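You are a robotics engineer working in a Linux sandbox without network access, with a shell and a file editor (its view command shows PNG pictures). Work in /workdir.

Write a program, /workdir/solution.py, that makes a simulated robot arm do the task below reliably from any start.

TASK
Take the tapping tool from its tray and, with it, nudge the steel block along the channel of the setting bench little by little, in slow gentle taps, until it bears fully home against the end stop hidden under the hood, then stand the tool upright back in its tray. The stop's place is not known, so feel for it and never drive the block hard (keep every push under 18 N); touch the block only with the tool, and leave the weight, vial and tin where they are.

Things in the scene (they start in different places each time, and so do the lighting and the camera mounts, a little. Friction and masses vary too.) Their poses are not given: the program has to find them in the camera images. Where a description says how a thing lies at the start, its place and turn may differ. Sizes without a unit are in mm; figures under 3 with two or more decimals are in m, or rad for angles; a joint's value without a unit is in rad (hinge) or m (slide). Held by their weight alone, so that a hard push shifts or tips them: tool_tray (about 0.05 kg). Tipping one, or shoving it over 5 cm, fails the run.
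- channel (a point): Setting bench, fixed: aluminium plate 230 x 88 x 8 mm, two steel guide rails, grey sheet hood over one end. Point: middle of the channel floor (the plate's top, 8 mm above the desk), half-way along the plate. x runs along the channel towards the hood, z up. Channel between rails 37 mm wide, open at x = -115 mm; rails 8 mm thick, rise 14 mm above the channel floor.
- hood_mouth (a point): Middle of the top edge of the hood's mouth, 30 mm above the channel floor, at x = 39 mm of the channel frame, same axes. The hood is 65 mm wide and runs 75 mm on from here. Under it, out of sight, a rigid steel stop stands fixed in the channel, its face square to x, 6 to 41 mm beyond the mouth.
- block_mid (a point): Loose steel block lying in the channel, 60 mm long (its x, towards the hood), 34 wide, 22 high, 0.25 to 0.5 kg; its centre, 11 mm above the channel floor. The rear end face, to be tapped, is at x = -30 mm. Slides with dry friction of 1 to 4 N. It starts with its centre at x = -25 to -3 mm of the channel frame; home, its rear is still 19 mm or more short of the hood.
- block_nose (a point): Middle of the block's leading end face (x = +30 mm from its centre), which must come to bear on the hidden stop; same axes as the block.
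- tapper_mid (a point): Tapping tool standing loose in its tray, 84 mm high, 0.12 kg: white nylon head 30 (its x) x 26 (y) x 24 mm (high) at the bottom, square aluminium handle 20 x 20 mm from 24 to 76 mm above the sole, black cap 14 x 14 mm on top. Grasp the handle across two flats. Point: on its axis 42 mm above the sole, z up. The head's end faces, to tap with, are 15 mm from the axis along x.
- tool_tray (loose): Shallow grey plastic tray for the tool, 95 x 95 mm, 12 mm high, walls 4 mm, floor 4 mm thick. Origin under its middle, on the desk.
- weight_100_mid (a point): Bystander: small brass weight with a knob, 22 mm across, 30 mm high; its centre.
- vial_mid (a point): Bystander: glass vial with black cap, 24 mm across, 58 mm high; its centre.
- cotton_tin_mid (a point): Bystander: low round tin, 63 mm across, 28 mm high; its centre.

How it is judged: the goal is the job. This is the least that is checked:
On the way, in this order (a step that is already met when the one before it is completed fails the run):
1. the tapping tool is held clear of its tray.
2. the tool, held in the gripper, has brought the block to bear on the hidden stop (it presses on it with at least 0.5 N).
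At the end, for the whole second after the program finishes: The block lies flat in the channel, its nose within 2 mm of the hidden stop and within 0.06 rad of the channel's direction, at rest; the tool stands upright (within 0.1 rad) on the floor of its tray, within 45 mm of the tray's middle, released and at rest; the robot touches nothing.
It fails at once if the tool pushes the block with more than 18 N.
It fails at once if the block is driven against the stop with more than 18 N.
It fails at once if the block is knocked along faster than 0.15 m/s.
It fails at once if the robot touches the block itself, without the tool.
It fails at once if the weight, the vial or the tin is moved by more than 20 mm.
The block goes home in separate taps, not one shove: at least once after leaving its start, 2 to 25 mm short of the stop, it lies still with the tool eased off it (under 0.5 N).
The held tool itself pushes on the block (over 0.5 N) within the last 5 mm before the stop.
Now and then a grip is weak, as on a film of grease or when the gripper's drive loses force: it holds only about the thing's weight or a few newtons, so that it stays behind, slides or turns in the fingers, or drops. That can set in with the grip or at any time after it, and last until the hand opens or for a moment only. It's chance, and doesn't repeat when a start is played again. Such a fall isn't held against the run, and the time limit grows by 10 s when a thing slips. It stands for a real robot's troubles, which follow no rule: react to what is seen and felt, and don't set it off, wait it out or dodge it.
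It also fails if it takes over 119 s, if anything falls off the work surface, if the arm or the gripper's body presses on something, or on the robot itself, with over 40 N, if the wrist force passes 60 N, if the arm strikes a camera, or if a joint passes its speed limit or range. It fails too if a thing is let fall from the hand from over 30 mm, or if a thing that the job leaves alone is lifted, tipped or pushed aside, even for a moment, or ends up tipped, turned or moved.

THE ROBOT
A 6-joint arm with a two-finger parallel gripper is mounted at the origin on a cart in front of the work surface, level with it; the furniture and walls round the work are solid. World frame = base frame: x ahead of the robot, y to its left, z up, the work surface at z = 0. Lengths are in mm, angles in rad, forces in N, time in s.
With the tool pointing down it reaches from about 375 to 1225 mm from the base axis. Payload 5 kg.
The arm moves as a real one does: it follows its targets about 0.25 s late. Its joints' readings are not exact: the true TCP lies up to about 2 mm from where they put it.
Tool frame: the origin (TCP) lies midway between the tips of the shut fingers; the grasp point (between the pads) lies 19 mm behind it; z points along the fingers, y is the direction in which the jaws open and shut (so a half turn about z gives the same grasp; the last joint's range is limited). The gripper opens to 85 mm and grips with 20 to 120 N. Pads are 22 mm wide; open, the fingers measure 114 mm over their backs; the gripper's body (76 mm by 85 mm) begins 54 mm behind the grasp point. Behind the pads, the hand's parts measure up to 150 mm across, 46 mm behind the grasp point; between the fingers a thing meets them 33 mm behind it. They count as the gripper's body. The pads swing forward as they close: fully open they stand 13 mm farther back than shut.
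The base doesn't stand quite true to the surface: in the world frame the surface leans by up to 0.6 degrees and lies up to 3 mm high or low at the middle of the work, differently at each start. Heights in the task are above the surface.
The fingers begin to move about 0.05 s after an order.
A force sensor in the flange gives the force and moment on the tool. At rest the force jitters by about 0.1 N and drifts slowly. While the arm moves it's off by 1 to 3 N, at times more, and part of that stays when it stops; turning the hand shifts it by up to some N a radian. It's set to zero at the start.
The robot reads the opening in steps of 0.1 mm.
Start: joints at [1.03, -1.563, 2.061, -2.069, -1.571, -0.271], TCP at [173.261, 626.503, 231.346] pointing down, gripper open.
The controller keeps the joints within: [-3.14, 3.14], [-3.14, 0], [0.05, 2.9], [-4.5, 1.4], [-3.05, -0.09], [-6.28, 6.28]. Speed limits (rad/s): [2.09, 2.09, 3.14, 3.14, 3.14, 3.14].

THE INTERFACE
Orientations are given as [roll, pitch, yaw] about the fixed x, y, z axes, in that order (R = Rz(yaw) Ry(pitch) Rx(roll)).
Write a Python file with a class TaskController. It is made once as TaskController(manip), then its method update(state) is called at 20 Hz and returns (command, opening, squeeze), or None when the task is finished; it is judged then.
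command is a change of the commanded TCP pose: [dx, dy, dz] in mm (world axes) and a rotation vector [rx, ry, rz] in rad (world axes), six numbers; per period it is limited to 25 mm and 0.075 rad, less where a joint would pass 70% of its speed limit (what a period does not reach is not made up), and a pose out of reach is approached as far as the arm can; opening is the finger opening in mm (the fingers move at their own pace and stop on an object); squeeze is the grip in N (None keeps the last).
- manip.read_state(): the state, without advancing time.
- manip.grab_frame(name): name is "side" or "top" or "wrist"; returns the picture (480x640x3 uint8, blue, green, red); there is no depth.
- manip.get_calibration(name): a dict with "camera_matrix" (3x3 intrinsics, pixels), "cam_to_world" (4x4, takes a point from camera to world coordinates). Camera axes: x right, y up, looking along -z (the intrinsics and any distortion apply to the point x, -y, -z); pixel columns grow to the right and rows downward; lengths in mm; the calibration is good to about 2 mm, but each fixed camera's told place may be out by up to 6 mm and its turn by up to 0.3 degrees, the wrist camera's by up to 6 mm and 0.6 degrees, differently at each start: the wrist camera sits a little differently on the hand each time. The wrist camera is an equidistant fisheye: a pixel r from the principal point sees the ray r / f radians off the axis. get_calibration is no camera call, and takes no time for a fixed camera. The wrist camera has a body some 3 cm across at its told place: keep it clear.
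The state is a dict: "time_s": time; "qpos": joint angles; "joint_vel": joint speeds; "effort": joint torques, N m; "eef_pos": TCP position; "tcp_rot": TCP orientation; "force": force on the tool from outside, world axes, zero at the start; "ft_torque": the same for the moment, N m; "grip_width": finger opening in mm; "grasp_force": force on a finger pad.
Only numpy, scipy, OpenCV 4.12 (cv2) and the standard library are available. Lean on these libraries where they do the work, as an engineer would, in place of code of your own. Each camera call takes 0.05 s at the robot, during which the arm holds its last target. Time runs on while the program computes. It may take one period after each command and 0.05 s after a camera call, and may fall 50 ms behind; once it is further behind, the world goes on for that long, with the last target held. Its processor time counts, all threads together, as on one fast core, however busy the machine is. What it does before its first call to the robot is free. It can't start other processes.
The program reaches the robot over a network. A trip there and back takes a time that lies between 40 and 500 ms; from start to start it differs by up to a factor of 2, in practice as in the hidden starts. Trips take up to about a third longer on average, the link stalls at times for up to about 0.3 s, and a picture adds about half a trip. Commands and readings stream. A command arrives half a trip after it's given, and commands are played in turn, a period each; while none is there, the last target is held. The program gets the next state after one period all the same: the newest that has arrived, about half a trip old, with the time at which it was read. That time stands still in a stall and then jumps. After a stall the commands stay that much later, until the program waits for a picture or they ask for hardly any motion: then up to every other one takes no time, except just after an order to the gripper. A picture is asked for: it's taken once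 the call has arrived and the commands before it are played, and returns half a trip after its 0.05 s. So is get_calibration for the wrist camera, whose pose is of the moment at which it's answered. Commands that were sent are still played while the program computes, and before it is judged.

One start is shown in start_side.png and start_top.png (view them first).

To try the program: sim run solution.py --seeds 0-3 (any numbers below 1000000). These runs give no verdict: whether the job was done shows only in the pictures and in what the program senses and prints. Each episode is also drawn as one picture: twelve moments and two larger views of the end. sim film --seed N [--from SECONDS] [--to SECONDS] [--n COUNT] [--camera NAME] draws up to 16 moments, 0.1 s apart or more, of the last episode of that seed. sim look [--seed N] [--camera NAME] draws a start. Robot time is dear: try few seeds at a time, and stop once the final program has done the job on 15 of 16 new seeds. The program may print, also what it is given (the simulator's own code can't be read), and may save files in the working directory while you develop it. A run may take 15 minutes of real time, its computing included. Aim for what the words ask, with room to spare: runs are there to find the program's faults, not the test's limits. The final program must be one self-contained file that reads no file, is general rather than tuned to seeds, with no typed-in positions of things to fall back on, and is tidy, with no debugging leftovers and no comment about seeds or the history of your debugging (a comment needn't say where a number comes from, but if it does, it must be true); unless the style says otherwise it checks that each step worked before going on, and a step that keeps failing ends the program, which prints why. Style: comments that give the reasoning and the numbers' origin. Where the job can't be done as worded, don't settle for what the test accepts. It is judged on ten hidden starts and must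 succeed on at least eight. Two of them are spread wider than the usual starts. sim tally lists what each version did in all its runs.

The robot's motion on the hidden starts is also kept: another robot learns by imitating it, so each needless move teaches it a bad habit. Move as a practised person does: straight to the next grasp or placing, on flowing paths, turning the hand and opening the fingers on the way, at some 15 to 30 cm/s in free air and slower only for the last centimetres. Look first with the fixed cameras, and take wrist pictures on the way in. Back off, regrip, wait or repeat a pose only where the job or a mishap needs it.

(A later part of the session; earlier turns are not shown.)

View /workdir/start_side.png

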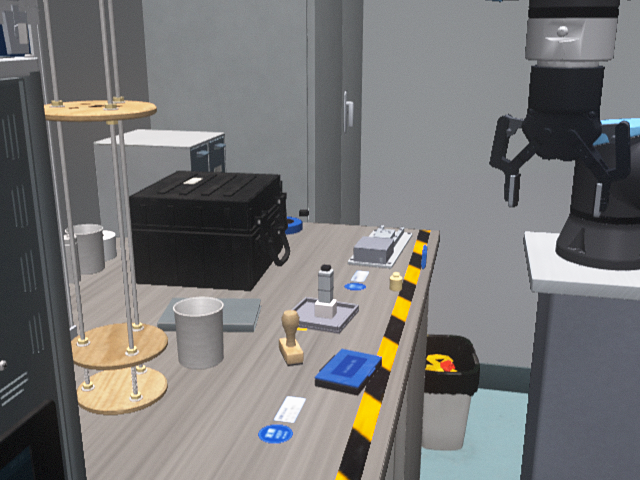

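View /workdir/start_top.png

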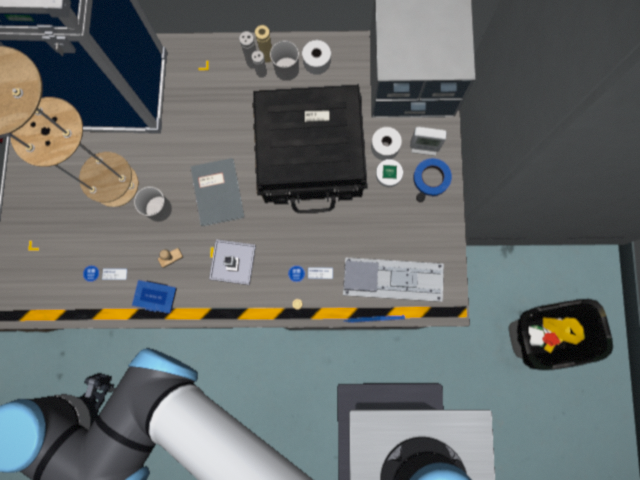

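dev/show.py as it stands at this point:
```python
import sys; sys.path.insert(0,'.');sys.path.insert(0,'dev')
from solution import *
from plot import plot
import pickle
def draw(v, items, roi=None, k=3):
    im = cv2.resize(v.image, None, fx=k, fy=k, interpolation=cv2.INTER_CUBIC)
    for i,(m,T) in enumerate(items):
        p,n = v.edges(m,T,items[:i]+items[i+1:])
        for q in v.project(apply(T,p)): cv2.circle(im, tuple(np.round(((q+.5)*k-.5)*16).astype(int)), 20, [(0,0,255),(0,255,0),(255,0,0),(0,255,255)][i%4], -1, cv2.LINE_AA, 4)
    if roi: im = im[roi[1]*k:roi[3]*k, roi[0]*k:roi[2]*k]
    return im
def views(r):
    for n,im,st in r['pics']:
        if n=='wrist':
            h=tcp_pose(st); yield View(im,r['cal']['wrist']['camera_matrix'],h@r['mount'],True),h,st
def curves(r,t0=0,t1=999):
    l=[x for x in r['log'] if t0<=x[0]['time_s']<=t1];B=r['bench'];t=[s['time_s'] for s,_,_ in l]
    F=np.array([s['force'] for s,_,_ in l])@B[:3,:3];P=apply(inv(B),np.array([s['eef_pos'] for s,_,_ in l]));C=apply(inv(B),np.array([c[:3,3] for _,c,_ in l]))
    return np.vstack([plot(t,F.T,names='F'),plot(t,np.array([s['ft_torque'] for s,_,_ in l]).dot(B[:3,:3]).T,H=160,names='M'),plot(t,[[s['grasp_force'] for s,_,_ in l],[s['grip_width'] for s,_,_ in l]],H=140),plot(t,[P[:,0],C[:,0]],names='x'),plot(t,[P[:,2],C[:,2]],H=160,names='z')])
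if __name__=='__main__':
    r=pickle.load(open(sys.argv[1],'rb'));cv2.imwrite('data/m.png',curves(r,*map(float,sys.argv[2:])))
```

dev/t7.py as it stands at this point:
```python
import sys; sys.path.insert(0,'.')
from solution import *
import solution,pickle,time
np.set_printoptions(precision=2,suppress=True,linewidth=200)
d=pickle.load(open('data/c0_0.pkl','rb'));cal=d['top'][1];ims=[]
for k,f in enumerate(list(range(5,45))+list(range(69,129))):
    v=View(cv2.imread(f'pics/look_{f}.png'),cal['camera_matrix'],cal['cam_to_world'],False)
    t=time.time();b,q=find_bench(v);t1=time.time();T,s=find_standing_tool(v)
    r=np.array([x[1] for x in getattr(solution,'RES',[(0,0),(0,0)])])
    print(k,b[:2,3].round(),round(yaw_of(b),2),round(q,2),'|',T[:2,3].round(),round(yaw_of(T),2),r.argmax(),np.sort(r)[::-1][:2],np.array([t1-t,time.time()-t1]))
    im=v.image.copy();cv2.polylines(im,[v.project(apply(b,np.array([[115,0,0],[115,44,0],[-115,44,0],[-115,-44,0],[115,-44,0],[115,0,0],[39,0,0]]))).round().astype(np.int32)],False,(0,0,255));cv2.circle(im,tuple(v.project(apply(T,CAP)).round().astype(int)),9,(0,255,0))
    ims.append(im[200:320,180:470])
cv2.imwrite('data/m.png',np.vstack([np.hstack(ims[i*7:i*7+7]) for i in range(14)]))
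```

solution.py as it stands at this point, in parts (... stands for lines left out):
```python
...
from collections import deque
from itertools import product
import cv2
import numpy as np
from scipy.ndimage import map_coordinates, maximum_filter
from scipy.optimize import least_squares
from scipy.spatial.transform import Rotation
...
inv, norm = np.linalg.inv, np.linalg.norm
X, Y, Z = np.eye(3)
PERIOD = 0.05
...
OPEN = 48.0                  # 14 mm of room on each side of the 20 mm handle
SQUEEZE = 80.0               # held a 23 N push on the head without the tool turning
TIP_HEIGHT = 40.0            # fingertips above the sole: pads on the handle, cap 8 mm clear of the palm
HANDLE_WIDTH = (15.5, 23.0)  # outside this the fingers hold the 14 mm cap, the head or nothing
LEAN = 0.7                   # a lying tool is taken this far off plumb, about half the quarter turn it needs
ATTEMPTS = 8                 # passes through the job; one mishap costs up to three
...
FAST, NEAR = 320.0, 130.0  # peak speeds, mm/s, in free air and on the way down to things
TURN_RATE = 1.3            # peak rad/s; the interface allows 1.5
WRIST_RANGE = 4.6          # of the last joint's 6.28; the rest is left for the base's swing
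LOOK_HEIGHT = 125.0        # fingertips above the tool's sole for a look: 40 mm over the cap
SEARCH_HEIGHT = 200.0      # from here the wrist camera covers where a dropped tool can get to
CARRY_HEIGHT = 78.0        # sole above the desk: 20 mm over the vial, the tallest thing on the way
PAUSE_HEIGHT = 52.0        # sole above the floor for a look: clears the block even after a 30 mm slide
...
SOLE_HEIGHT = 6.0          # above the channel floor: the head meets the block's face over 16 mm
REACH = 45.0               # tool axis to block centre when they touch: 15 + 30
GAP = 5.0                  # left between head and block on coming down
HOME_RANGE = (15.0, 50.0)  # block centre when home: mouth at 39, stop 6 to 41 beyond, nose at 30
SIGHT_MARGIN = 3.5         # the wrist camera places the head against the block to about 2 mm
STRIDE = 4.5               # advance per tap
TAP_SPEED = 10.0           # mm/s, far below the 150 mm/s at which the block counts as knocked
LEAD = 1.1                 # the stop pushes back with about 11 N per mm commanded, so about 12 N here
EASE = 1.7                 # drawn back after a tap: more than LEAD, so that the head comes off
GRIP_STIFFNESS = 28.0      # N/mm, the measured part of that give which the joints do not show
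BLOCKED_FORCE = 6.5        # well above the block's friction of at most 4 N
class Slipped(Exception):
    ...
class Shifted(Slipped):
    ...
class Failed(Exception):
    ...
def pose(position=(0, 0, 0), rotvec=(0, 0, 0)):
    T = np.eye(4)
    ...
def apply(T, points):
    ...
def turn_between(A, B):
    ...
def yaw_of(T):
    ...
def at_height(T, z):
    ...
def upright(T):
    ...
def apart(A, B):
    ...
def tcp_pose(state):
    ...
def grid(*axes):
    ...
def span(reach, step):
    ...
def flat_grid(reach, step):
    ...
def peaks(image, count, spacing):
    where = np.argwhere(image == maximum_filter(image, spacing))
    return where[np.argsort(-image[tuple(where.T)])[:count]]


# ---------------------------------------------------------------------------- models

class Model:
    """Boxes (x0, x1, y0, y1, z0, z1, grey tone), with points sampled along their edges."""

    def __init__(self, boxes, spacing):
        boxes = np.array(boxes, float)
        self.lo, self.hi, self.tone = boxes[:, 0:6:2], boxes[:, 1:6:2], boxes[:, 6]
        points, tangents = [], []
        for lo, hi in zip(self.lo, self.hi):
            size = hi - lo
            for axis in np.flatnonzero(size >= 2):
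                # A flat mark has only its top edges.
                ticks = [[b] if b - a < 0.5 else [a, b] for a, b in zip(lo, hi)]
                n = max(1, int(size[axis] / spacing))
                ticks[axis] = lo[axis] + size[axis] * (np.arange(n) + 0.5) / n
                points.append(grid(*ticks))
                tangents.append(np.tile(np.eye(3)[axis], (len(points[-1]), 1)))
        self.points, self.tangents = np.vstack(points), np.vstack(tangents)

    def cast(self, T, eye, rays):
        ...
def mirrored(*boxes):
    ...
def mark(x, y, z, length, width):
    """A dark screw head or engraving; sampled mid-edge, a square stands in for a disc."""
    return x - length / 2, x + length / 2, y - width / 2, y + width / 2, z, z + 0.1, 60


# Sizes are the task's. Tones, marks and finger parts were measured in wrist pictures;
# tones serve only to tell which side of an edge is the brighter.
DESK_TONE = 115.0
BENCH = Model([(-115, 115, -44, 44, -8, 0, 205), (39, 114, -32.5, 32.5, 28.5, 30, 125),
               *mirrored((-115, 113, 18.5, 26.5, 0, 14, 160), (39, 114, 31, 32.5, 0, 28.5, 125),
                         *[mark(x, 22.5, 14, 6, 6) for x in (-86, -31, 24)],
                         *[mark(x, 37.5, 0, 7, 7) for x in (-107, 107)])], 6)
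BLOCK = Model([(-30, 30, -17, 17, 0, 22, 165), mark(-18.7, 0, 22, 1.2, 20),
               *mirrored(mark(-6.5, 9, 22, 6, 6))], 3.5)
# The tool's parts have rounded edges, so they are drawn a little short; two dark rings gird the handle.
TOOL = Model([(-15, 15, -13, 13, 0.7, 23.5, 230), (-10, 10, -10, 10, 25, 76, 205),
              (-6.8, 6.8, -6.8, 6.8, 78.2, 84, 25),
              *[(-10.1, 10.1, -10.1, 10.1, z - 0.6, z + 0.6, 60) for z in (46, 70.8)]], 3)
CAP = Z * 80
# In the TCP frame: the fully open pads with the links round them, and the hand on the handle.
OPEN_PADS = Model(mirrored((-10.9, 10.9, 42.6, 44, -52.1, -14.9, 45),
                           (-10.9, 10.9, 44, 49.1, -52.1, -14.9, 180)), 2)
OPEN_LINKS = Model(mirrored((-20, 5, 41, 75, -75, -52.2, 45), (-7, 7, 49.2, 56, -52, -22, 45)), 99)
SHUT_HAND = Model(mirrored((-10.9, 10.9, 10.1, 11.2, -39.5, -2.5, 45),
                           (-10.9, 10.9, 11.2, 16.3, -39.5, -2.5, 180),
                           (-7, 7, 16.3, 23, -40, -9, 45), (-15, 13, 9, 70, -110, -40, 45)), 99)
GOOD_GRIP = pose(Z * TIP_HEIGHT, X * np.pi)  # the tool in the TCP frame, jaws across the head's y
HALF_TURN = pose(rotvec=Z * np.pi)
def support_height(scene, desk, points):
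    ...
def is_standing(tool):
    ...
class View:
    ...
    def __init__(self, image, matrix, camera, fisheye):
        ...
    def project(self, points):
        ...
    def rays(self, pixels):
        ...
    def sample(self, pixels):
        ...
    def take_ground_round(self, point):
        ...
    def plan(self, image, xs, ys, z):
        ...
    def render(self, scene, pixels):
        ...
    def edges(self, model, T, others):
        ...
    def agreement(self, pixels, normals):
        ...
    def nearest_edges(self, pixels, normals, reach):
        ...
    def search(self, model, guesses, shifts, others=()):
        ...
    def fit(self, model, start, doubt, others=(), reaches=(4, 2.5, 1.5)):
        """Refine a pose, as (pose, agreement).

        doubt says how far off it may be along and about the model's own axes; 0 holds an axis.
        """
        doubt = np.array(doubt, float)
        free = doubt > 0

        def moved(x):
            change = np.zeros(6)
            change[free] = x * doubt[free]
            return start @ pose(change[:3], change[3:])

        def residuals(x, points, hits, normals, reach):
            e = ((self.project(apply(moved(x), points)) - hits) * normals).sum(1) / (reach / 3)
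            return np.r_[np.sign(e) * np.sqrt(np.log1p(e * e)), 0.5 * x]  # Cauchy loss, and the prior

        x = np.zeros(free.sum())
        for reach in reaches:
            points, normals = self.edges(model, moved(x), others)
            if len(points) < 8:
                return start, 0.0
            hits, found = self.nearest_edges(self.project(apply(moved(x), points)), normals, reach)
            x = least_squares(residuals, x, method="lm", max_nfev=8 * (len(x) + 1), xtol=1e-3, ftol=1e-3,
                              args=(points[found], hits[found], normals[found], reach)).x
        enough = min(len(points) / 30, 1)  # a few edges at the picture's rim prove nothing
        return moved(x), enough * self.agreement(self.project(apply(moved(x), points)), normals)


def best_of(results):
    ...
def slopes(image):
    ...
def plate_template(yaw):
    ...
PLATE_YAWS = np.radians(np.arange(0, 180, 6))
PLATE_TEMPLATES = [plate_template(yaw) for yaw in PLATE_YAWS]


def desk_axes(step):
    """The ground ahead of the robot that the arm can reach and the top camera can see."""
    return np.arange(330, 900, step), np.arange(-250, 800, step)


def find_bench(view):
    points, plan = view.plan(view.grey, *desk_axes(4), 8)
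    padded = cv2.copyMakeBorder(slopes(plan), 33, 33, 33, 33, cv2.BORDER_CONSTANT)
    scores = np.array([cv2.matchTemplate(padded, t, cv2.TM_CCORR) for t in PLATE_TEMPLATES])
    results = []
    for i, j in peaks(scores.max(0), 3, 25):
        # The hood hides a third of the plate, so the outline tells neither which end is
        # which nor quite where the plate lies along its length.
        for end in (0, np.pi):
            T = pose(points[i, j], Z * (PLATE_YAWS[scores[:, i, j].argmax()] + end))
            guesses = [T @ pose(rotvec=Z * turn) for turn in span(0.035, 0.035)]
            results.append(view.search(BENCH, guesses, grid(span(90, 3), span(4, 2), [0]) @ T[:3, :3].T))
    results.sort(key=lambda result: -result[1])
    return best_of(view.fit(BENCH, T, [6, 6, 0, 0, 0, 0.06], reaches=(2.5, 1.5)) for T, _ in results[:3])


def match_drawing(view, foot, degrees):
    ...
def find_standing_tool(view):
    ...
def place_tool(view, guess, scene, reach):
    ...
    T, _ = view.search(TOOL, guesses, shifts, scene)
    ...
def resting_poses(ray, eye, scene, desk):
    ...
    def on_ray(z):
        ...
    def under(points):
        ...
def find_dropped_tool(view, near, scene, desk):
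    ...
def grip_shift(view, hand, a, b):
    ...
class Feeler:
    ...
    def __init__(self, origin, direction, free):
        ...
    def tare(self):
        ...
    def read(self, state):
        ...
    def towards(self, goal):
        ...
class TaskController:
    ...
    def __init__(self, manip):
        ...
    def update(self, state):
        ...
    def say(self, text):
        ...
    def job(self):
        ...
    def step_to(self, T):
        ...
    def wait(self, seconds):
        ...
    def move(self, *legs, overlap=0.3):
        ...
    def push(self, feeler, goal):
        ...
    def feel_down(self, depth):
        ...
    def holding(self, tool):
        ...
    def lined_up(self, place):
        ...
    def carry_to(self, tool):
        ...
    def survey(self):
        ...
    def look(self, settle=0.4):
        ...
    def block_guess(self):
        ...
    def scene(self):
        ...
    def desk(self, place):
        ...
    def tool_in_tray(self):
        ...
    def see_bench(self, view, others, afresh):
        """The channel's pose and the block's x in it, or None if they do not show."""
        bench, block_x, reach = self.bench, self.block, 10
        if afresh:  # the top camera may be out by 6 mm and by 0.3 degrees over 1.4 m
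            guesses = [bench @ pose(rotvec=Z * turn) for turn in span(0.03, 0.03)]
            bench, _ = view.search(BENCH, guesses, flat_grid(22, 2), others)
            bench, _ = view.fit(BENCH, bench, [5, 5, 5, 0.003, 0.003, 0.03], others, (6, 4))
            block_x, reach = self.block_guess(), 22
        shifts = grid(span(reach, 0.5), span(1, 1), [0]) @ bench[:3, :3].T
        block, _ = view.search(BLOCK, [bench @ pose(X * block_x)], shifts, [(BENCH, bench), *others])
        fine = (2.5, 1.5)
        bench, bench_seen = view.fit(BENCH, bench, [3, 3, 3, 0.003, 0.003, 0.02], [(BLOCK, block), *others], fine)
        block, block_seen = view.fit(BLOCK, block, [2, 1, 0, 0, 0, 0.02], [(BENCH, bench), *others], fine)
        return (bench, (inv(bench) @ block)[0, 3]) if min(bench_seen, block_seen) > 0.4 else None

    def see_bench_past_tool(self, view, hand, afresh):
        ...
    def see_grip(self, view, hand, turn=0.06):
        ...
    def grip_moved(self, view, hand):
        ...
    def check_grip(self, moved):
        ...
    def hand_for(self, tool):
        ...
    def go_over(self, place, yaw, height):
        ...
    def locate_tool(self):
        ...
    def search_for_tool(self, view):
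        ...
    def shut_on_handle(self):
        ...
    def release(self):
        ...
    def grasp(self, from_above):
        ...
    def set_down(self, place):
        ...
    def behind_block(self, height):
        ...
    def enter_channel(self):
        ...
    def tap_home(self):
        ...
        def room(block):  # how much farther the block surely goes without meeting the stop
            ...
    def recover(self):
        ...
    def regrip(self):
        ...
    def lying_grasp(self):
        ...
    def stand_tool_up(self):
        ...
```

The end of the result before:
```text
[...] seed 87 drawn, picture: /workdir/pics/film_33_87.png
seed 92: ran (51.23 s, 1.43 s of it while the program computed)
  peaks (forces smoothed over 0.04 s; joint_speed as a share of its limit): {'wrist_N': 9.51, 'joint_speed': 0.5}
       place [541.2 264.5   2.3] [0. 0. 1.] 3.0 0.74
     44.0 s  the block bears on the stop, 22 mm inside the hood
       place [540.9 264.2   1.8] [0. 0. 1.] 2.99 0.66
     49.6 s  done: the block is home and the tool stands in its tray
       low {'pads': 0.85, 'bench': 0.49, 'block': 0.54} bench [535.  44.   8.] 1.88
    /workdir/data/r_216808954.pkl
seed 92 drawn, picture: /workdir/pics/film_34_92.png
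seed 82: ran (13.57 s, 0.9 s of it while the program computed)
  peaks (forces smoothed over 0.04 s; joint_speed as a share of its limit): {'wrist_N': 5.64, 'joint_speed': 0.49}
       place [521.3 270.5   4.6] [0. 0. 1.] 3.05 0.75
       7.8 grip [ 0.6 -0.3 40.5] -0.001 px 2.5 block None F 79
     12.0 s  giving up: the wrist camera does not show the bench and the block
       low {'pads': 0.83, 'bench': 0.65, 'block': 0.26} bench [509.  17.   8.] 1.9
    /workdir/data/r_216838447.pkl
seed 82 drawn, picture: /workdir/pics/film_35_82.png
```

```bash
cd /workdir; cat > dev/t13.py <<'E'
import sys; sys.path.insert(0,'dev')
from show import *
np.set_printoptions(precision=2,suppress=True,linewidth=200)
o=[]
for f,k in (('216838447',3),('216808954',3),('216808954',-3)):
    r=pickle.load(open(f'data/r_{f}.pkl','rb'));V=list(views(r));v,h,st=V[k]
    c=TaskController(None);c.bench=r['bench'];c.block=None if k>0 else 30;R=[]
    _f=View.fit
    def f2(s,m,*a,**kw): x=_f(s,m,*a,**kw);R.append(x);return x
    View.fit=f2;print(c.see_bench(v,[(SHUT_HAND,h),(TOOL,h@GOOD_GRIP)],k>0) is not None,[x[1] for x in R],(inv(R[-2][0])@R[-1][0])[:3,3]);View.fit=_f
    o.append(draw(v,[(BLOCK,R[-1][0]),(BENCH,R[-2][0]),(TOOL,h@GOOD_GRIP),(SHUT_HAND,h)],(190,40,380,340),3))
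cv2.imwrite('data/m.png',np.hstack(o))
E
python3 dev/t13.py
```

View /workdir/data/m.png

```text
False [np.float32(0.65892285), np.float32(0.65042645), np.float32(0.31518707)] [-3.9  -0.14  0.69]
True [np.float32(0.72951186), np.float32(0.78496057), np.float32(0.68206674)] [-20.32  -0.28   0.53]
True [np.float32(0.59165657), np.float32(0.59431964)] [31.5   0.56 -0.73]
```

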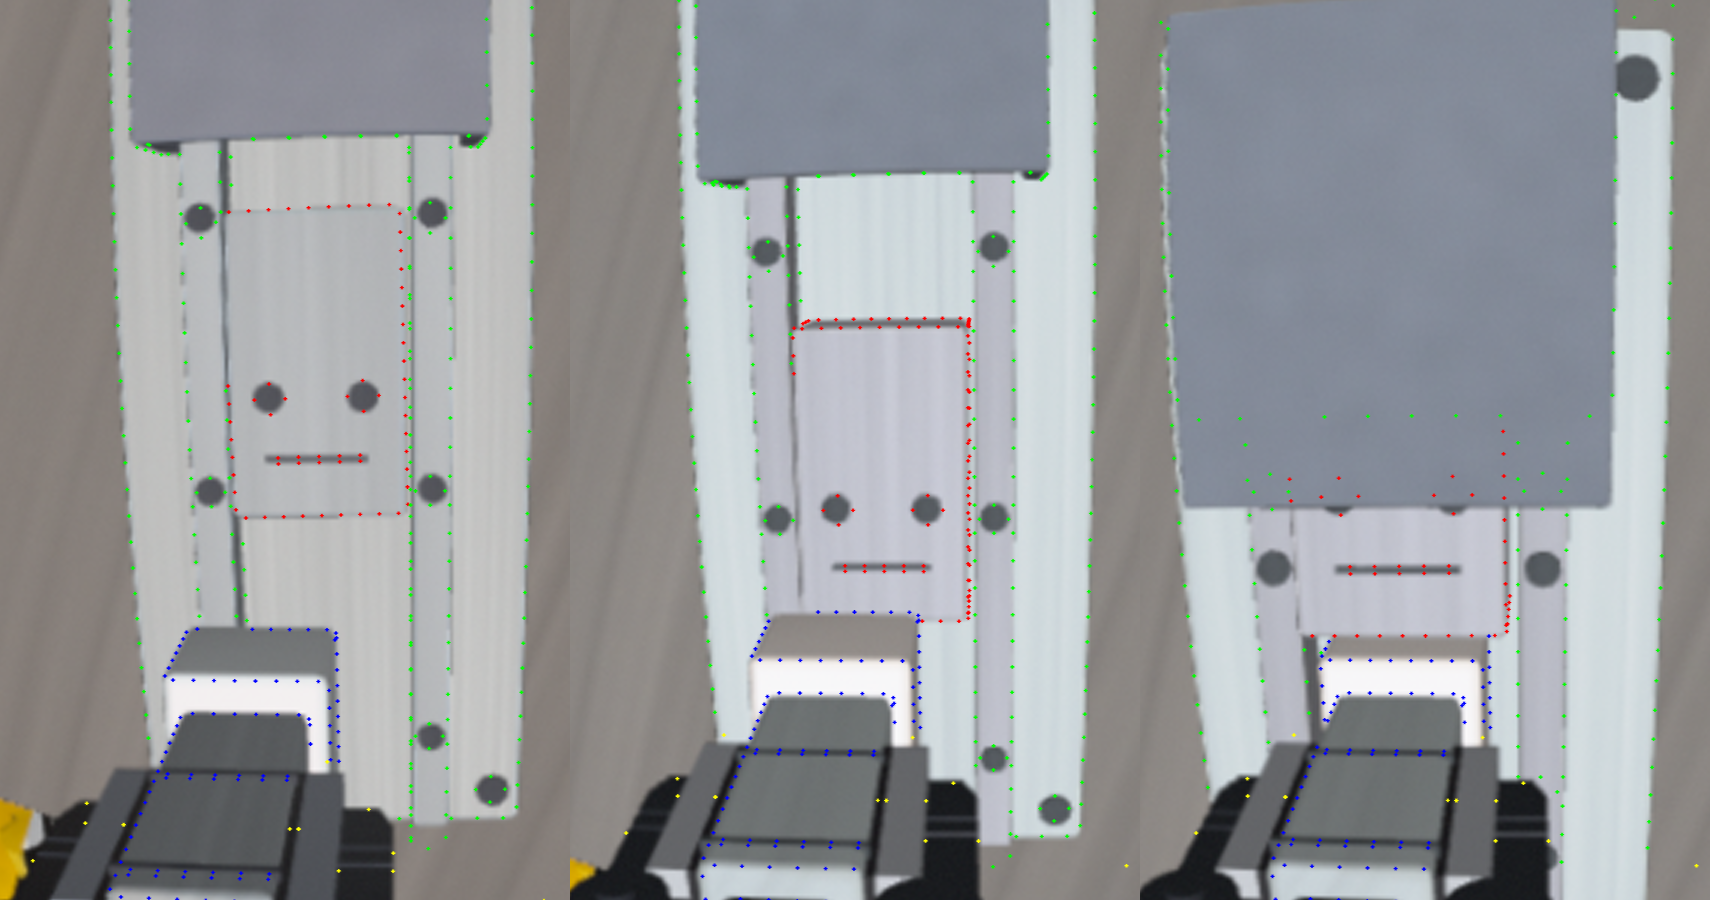

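```bash
cd /workdir; python3 - <<'E'
import sys; sys.path.insert(0,'dev')
from show import *
np.set_printoptions(precision=2,suppress=True,linewidth=200)
r=pickle.load(open('data/r_216808954.pkl','rb'));V=list(views(r));B=r['bench'];o=[]
c=TaskController(None);c.bench=B;c.block=-20
for v,h,st in V[3:-2]:
    ot=[(SHUT_HAND,h),(TOOL,h@GOOD_GRIP)];a=c.see_bench(v,ot,False);b=c.see_bench(v,ot,True)
    print(round(st['time_s'],1),(inv(B)@h)[:3,3],[((inv(B)@x[0])[:3,3],round(x[1],1)) for x in (a,b) if x]);c.block=a[1]
    o.append(draw(v,[(BENCH,B)],(190,0,380,340),1))
cv2.imwrite('data/m.png',np.vstack([np.hstack(o[:7]),np.hstack(o[-7:])]))
E
```

View /workdir/data/m.png

```text
10.6 [-66.87   3.87  92.26] [(array([-14.13,  -0.  ,   0.2 ]), np.float64(-20.3))]
Traceback (most recent call last):
  File "<stdin>", line 8, in <module>
TypeError: 'NoneType' object is not subscriptable
```

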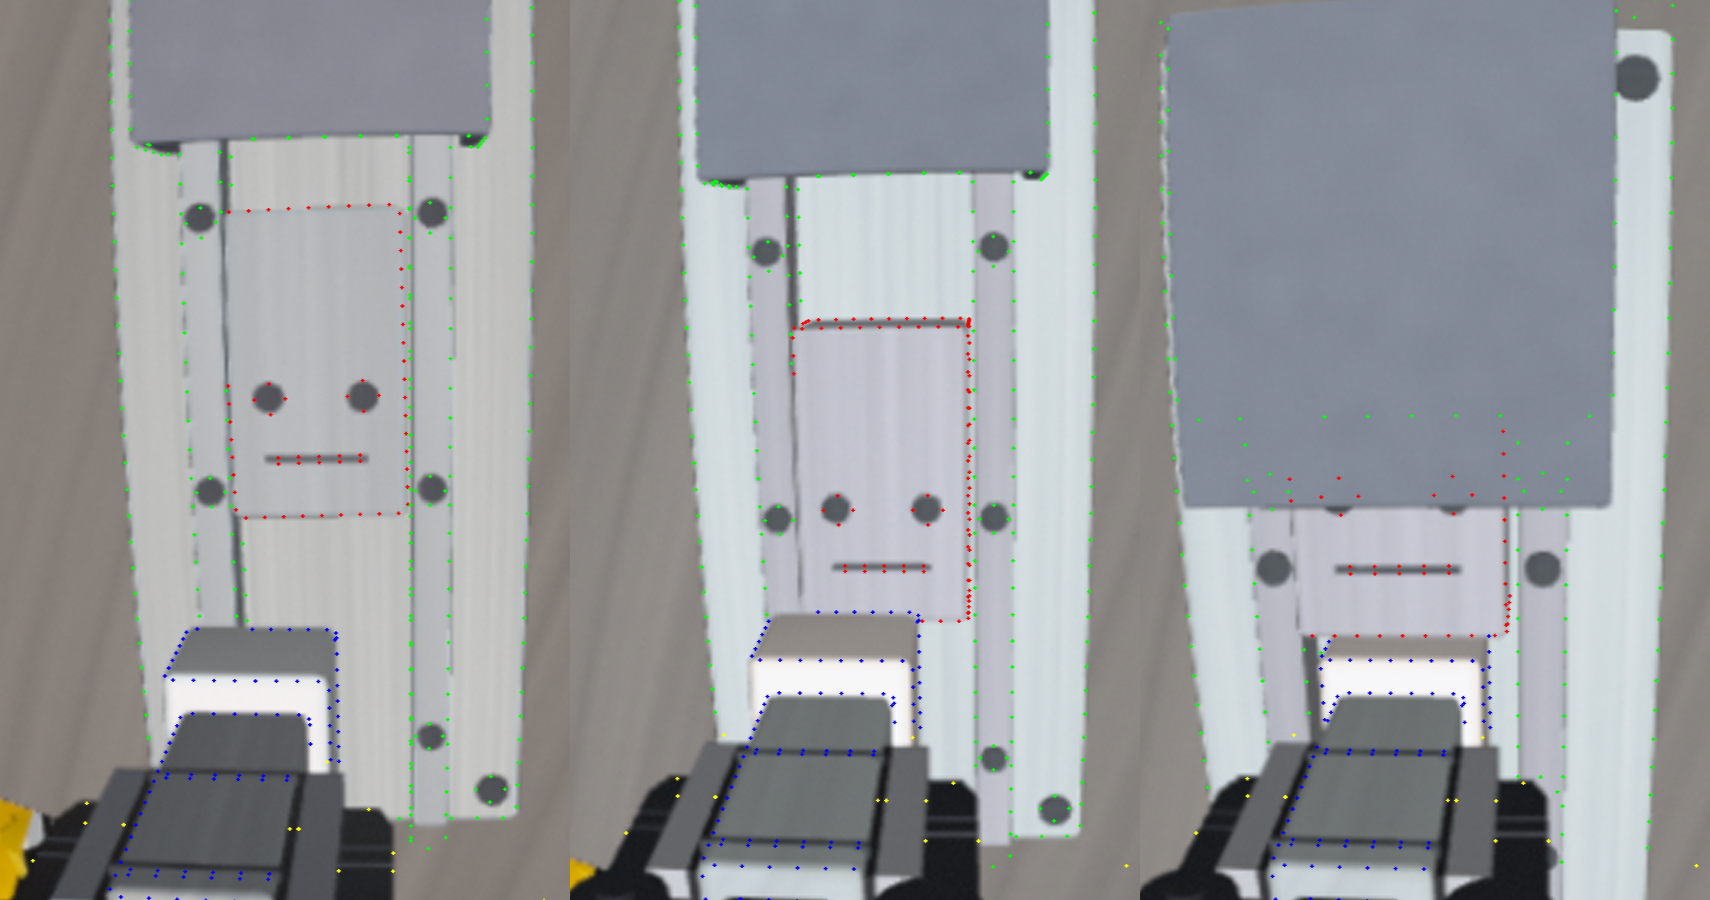

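```bash
cd /workdir; python3 - <<'E'
s=open('solution.py').read()
def rep(a,b):
    global s
    assert a in s,a
    s=s.replace(a,b)
rep('''    """Boxes (x0, x1, y0, y1, z0, z1, grey tone), with points sampled along their edges."""

    def __init__(self, boxes, spacing):
''','''    """Boxes (x0, x1, y0, y1, z0, z1, grey tone), with points sampled along the edges that run
    along the given axes. A fit is fully trusted only if `enough` of those points are in view."""

    def __init__(self, boxes, spacing, axes=(0, 1, 2), enough=10):
        self.enough = enough
''')
rep("for axis in np.flatnonzero(size >= 2):","for axis in (a for a in axes if size[a] >= 2):")
rep('''        enough = min(len(points) / 30, 1)  # a few edges at the picture's rim prove nothing
        return moved(x), enough * self''','''        trust = min(len(points) / model.enough, 1)  # a few edges at the picture's rim prove nothing
        return moved(x), trust * self''')
a=s.index('BENCH = Model(');b=s.index("# The tool's parts have")
s=s[:a]+'''# Rails, block and plate can be alike in tone, so they are given too little contrast to count as edges.
BENCH_BOXES = [(-115, 115, -44, 44, -8, 0, 205), (39, 114, -32.5, 32.5, 28.5, 30, 125),
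               *mirrored((-115, 113, 18.5, 26.5, 0, 14, 180), (39, 114, 31, 32.5, 0, 28.5, 125),
                         *[mark(x, 22.5, 14, 6, 6) for x in (-86, -31, 24)],
                         *[mark(x, 37.5, 0, 7, 7) for x in (-107, 107)])]
BENCH = Model(BENCH_BOXES, 6)
# Its long edges fit anywhere along its length and would outvote the few that lie across it.
BENCH_ACROSS = Model(BENCH_BOXES, 6, axes=[1])
BLOCK = Model([(-30, 30, -17, 17, 0, 22, 180), mark(-18.7, 0, 22, 1.2, 20),
               *mirrored(mark(-6.5, 9, 22, 6, 6))], 3.1)
'''+s[b:]
rep("for z in (46, 70.8)]], 3)","for z in (46, 70.8)]], 3, enough=30)")
rep('''def find_bench(view):''','''def slide_bench(view, bench, reach, others=()):
    """The bench moved along its length to where its cross edges fit, as (pose, agreement)."""
    return view.search(BENCH_ACROSS, [bench], np.outer(span(reach, 0.5), bench[:3, 0]), others)


def find_bench(view):''')
rep('''    return best_of(view.fit(BENCH, T, [6, 6, 0, 0, 0, 0.06], reaches=(2.5, 1.5)) for T, _ in results[:3])''','''    fits = [view.fit(BENCH, T, [6, 6, 0, 0, 0, 0.06], reaches=(2.5, 1.5)) for T, _ in results[:3]]
    slid = [(*slide_bench(view, T, 90), along) for T, along in fits]
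    return best_of((T, (across + along) / 2) for T, across, along in slid)''')
rep('''            block_x, reach = self.block_guess(), 22''','''            bench, _ = slide_bench(view, bench, 40, others)
            bench, _ = view.fit(BENCH, bench, [5, 5, 5, 0.003, 0.003, 0.03], others, (4,))
            block_x, reach = self.block_guess(), 22''')
rep('''        return (bench, (inv(bench) @ block)[0, 3]) if min(bench_seen, block_seen) > 0.4 else None''','''        _, across_seen = slide_bench(view, bench, 1, [(BLOCK, block), *others])
        SCORES.append((bench_seen,across_seen,block_seen))
        return (bench, (inv(bench) @ block)[0, 3]) if min(bench_seen, across_seen, block_seen) > 0.4 else None''')
open('solution.py','w').write(s+'\nSCORES=[]\n')
E
cat > dev/t14.py <<'E'
import sys,glob; sys.path.insert(0,'dev')
from show import *
import solution
from multiprocessing import Pool
np.set_printoptions(precision=2,suppress=True,linewidth=200)
def one(f):
    rng=np.random.default_rng(0);r=pickle.load(open(f,'rb'));V=list(views(r));B=r['bench'];S=solution.SCORES;S.clear()
    held=[(v,h,st) for v,h,st in V if 16<st['grip_width']<23 and abs((inv(B)@h)[1,3])<15 and -100<(inv(B)@h)[0,3]<20]
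    if not held: return f
    v,h,st=held[0];ot=[(SHUT_HAND,h),(TOOL,h@GOOD_GRIP)];c=TaskController(None);R=[]
    c.bench=B;B,_=c.see_bench(v,ot,True)
    for i in range(12):
        c.bench=at_height(upright(B),8)@pose([*rng.uniform(-17,17,2),0],Z*rng.uniform(-.03,.03));c.block=None
        a=c.see_bench(v,ot,True);R.append([*(inv(B)@a[0])[:3,3],a[1]] if a else [99]*4)
    s0=np.min(S,0);S.clear();c.bench=B;c.block=R[0][3];d=[]
    for v,h,st in held[1:]:
        a=c.see_bench(v,[(SHUT_HAND,h),(TOOL,h@GOOD_GRIP)],False)
        if a: c.block=a[1];d.append(a[1]-(inv(a[0])@h)[0,3])
    im=r['pics'][0][1];tv=View(im,r['cal']['top']['camera_matrix'],r['cal']['top']['cam_to_world'],False);T,q=find_bench(tv)
    return f"{f[7:16]} spread {np.ptp(R,axis=0)} hover {s0} taps {np.min(S,0) if S else ''} gap {np.percentile(d,[10,90]) if d else ''} home {c.block:.1f} top {(inv(B)@T)[:2,3]} {q:.2f}"
for l in Pool(4).map(one,sorted(glob.glob('data/r_*.pkl'))): print(l)
E
python3 dev/t14.py;  python3 dev/t7.py > data/o.txt; python3 - <<'E'
import re,numpy as np
R=np.array([[float(x) for x in re.findall(r'-?\d+\.?\d*',l)] for l in open('/workdir/data/o.txt')]);np.set_printoptions(precision=2,suppress=True,linewidth=200)
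print(R.min(0),R.max(0),sep='\n')
E
```

View /workdir/data/m.png

```text
215010768 spread [0.01 0.   0.01 0.01] hover [0.76 0.75 0.84] taps [0.75 0.8  0.86] gap [45.36 45.73] home 24.7 top [10.68  1.91] 0.68
215323579 spread [0.   0.   0.01 0.  ] hover [0.88 0.73 0.77] taps [0.85 0.54 0.78] gap [44.99 45.48] home 20.1 top [1.23 1.63] 0.74
215323700 spread [0.02 0.01 0.02 0.02] hover [0.83 0.78 0.88] taps [0.73 0.62 0.88] gap [45.32 45.8 ] home 35.8 top [ 4.08 -3.56] 0.76
215323755 spread [0.   0.   0.01 0.01] hover [0.82 0.74 0.9 ] taps [0.67 0.78 0.85] gap [44.84 45.28] home 17.7 top [-4.15 -0.09] 0.39
215323761 spread [0. 0. 0. 0.] hover [0.86 0.73 0.89] taps [0.76 0.65 0.74] gap [42.11 42.49] home 36.3 top [3.83 6.3 ] 0.72
215345697 spread [0.   0.   0.01 0.02] hover [0.87 0.73 0.55] taps [0.85 0.69 0.72] gap [46.81 47.37] home 49.2 top [1.25 0.28] 0.71
215348756 spread [0. 0. 0. 0.] hover [0.83 0.6  0.88] taps [0.7  0.7  0.92] gap [45.57 46.16] home 25.3 top [1.47 0.82] 0.44
215754654 spread [0. 0. 0. 0.] hover [0.89 0.72 0.75] taps [0.7  0.67 0.94] gap [47.14 47.71] home 44.6 top [-1.69  2.08] 0.76
215795752 spread [0.02 0.01 0.03 0.04] hover [0.8  0.7  0.88] taps [0.76 0.61 0.86] gap [45.74 48.34] home 17.5 top [-4.19 -0.1 ] 0.39
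data/r_215817624.pkl
215953676 spread [0.01 0.   0.01 0.06] hover [0.78 0.71 0.97] taps [0.81 0.77 0.97] gap [53.25 53.25] home -9.3 top [-4.14 -0.05] 0.39
data/r_216130271.pkl
216150622 spread [0.   0.   0.   0.01] hover [0.84 0.63 0.86] taps [0.69 0.67 0.87] gap [45.75 46.47] home 24.7 top [1.62 0.86] 0.44
data/r_216188338.pkl
data/r_216257724.pkl
216292490 spread [0. 0. 0. 0.] hover [0.88 0.75 0.78] taps [0.86 0.59 0.86] gap [46.19 46.64] home 20.1 top [1.24 1.67] 0.74
216342546 spread [0.   0.   0.   0.01] hover [0.84 0.62 0.85] taps [0.72 0.71 0.88] gap [46.11 47.44] home 25.4 top [1.4  0.88] 0.44
216449514 spread [0.03 0.01 0.01 0.06] hover [0.8  0.7  0.91] taps [0.74 0.67 0.91] gap [45.67 46.28] home 17.7 top [-4.18 -0.13] 0.39
216493260 spread [0.   0.01 0.03 0.06] hover [0.82 0.73 0.72] taps [0.72 0.66 0.82] gap [46.81 49.54] home 46.2 top [-1.27  8.65] 0.77
216493280 spread [0.01 0.   0.   0.03] hover [0.88 0.66 0.71] taps [0.84 0.63 0.75] gap [47.59 48.21] home 27.1 top [6.3  2.27] 0.73
216493288 spread [0.   0.   0.01 0.01] hover [0.82 0.7  0.73] taps [0.61 0.53 0.91] gap [46.15 46.8 ] home 32.4 top [4.28 1.11] 0.74
216493304 spread [0. 0. 0. 0.] hover [0.86 0.67 0.79] taps [0.88 0.82 0.69] gap [45.47 46.1 ] home 19.3 top [-82.29  -4.73] 0.38
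216516735 spread [0. 0. 0. 0.] hover [0.8  0.7  0.61] taps [0.7  0.58 0.81] gap [46.8  47.33] home 36.8 top [ 8.   -0.44] 0.47
216516848 spread [0. 0. 0. 0.] hover [0.85 0.7  0.93] taps [0.82 0.59 0.81] gap [46.5  46.93] home 29.5 top [ 3.25 -8.62] 0.44
216706463 spread [0.   0.   0.01 0.01] hover [0.88 0.72 0.82] taps [0.72 0.7  0.95] gap [47.05 47.83] home 35.1 top [8.36 4.  ] 0.48
216735026 spread [0. 0. 0. 0.] hover [0.89 0.72 0.7 ] taps [0.89 0.67 0.96] gap [47.25 47.92] home 27.9 top [ 2.08 -5.63] 0.75
216761777 spread [0.   0.   0.   0.01] hover [0.84 0.67 0.73] taps [0.72 0.64 0.83] gap [46.19 47.11] home 22.3 top [4.44 6.95] 0.68
216784054 spread [0.   0.   0.01 0.01] hover [0.85 0.72 0.71] taps [0.75 0.81 0.86] gap [48.09 48.91] home 29.3 top [-1.54  3.88] 0.52
216808954 spread [0. 0. 0. 0.] hover [0.89 0.74 0.64] taps [0.82 0.63 0.9 ] gap [46.98 47.7 ] home 44.9 top [12.3   4.02] 0.44
216838447 spread [0. 0. 0. 0.] hover [0.81 0.68 0.9 ] taps [0.81 0.69 0.85] gap [57.17 57.17] home -4.1 top [-78.61   7.78] 0.40
[  0.   431.    13.    -1.57   0.36 412.   274.     0.     0.     0.     0.     0.21   0.08]
[ 99.   574.   248.     1.92   0.79 558.   498.     2.97   0.     0.     0.     0.25   0.09]
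```

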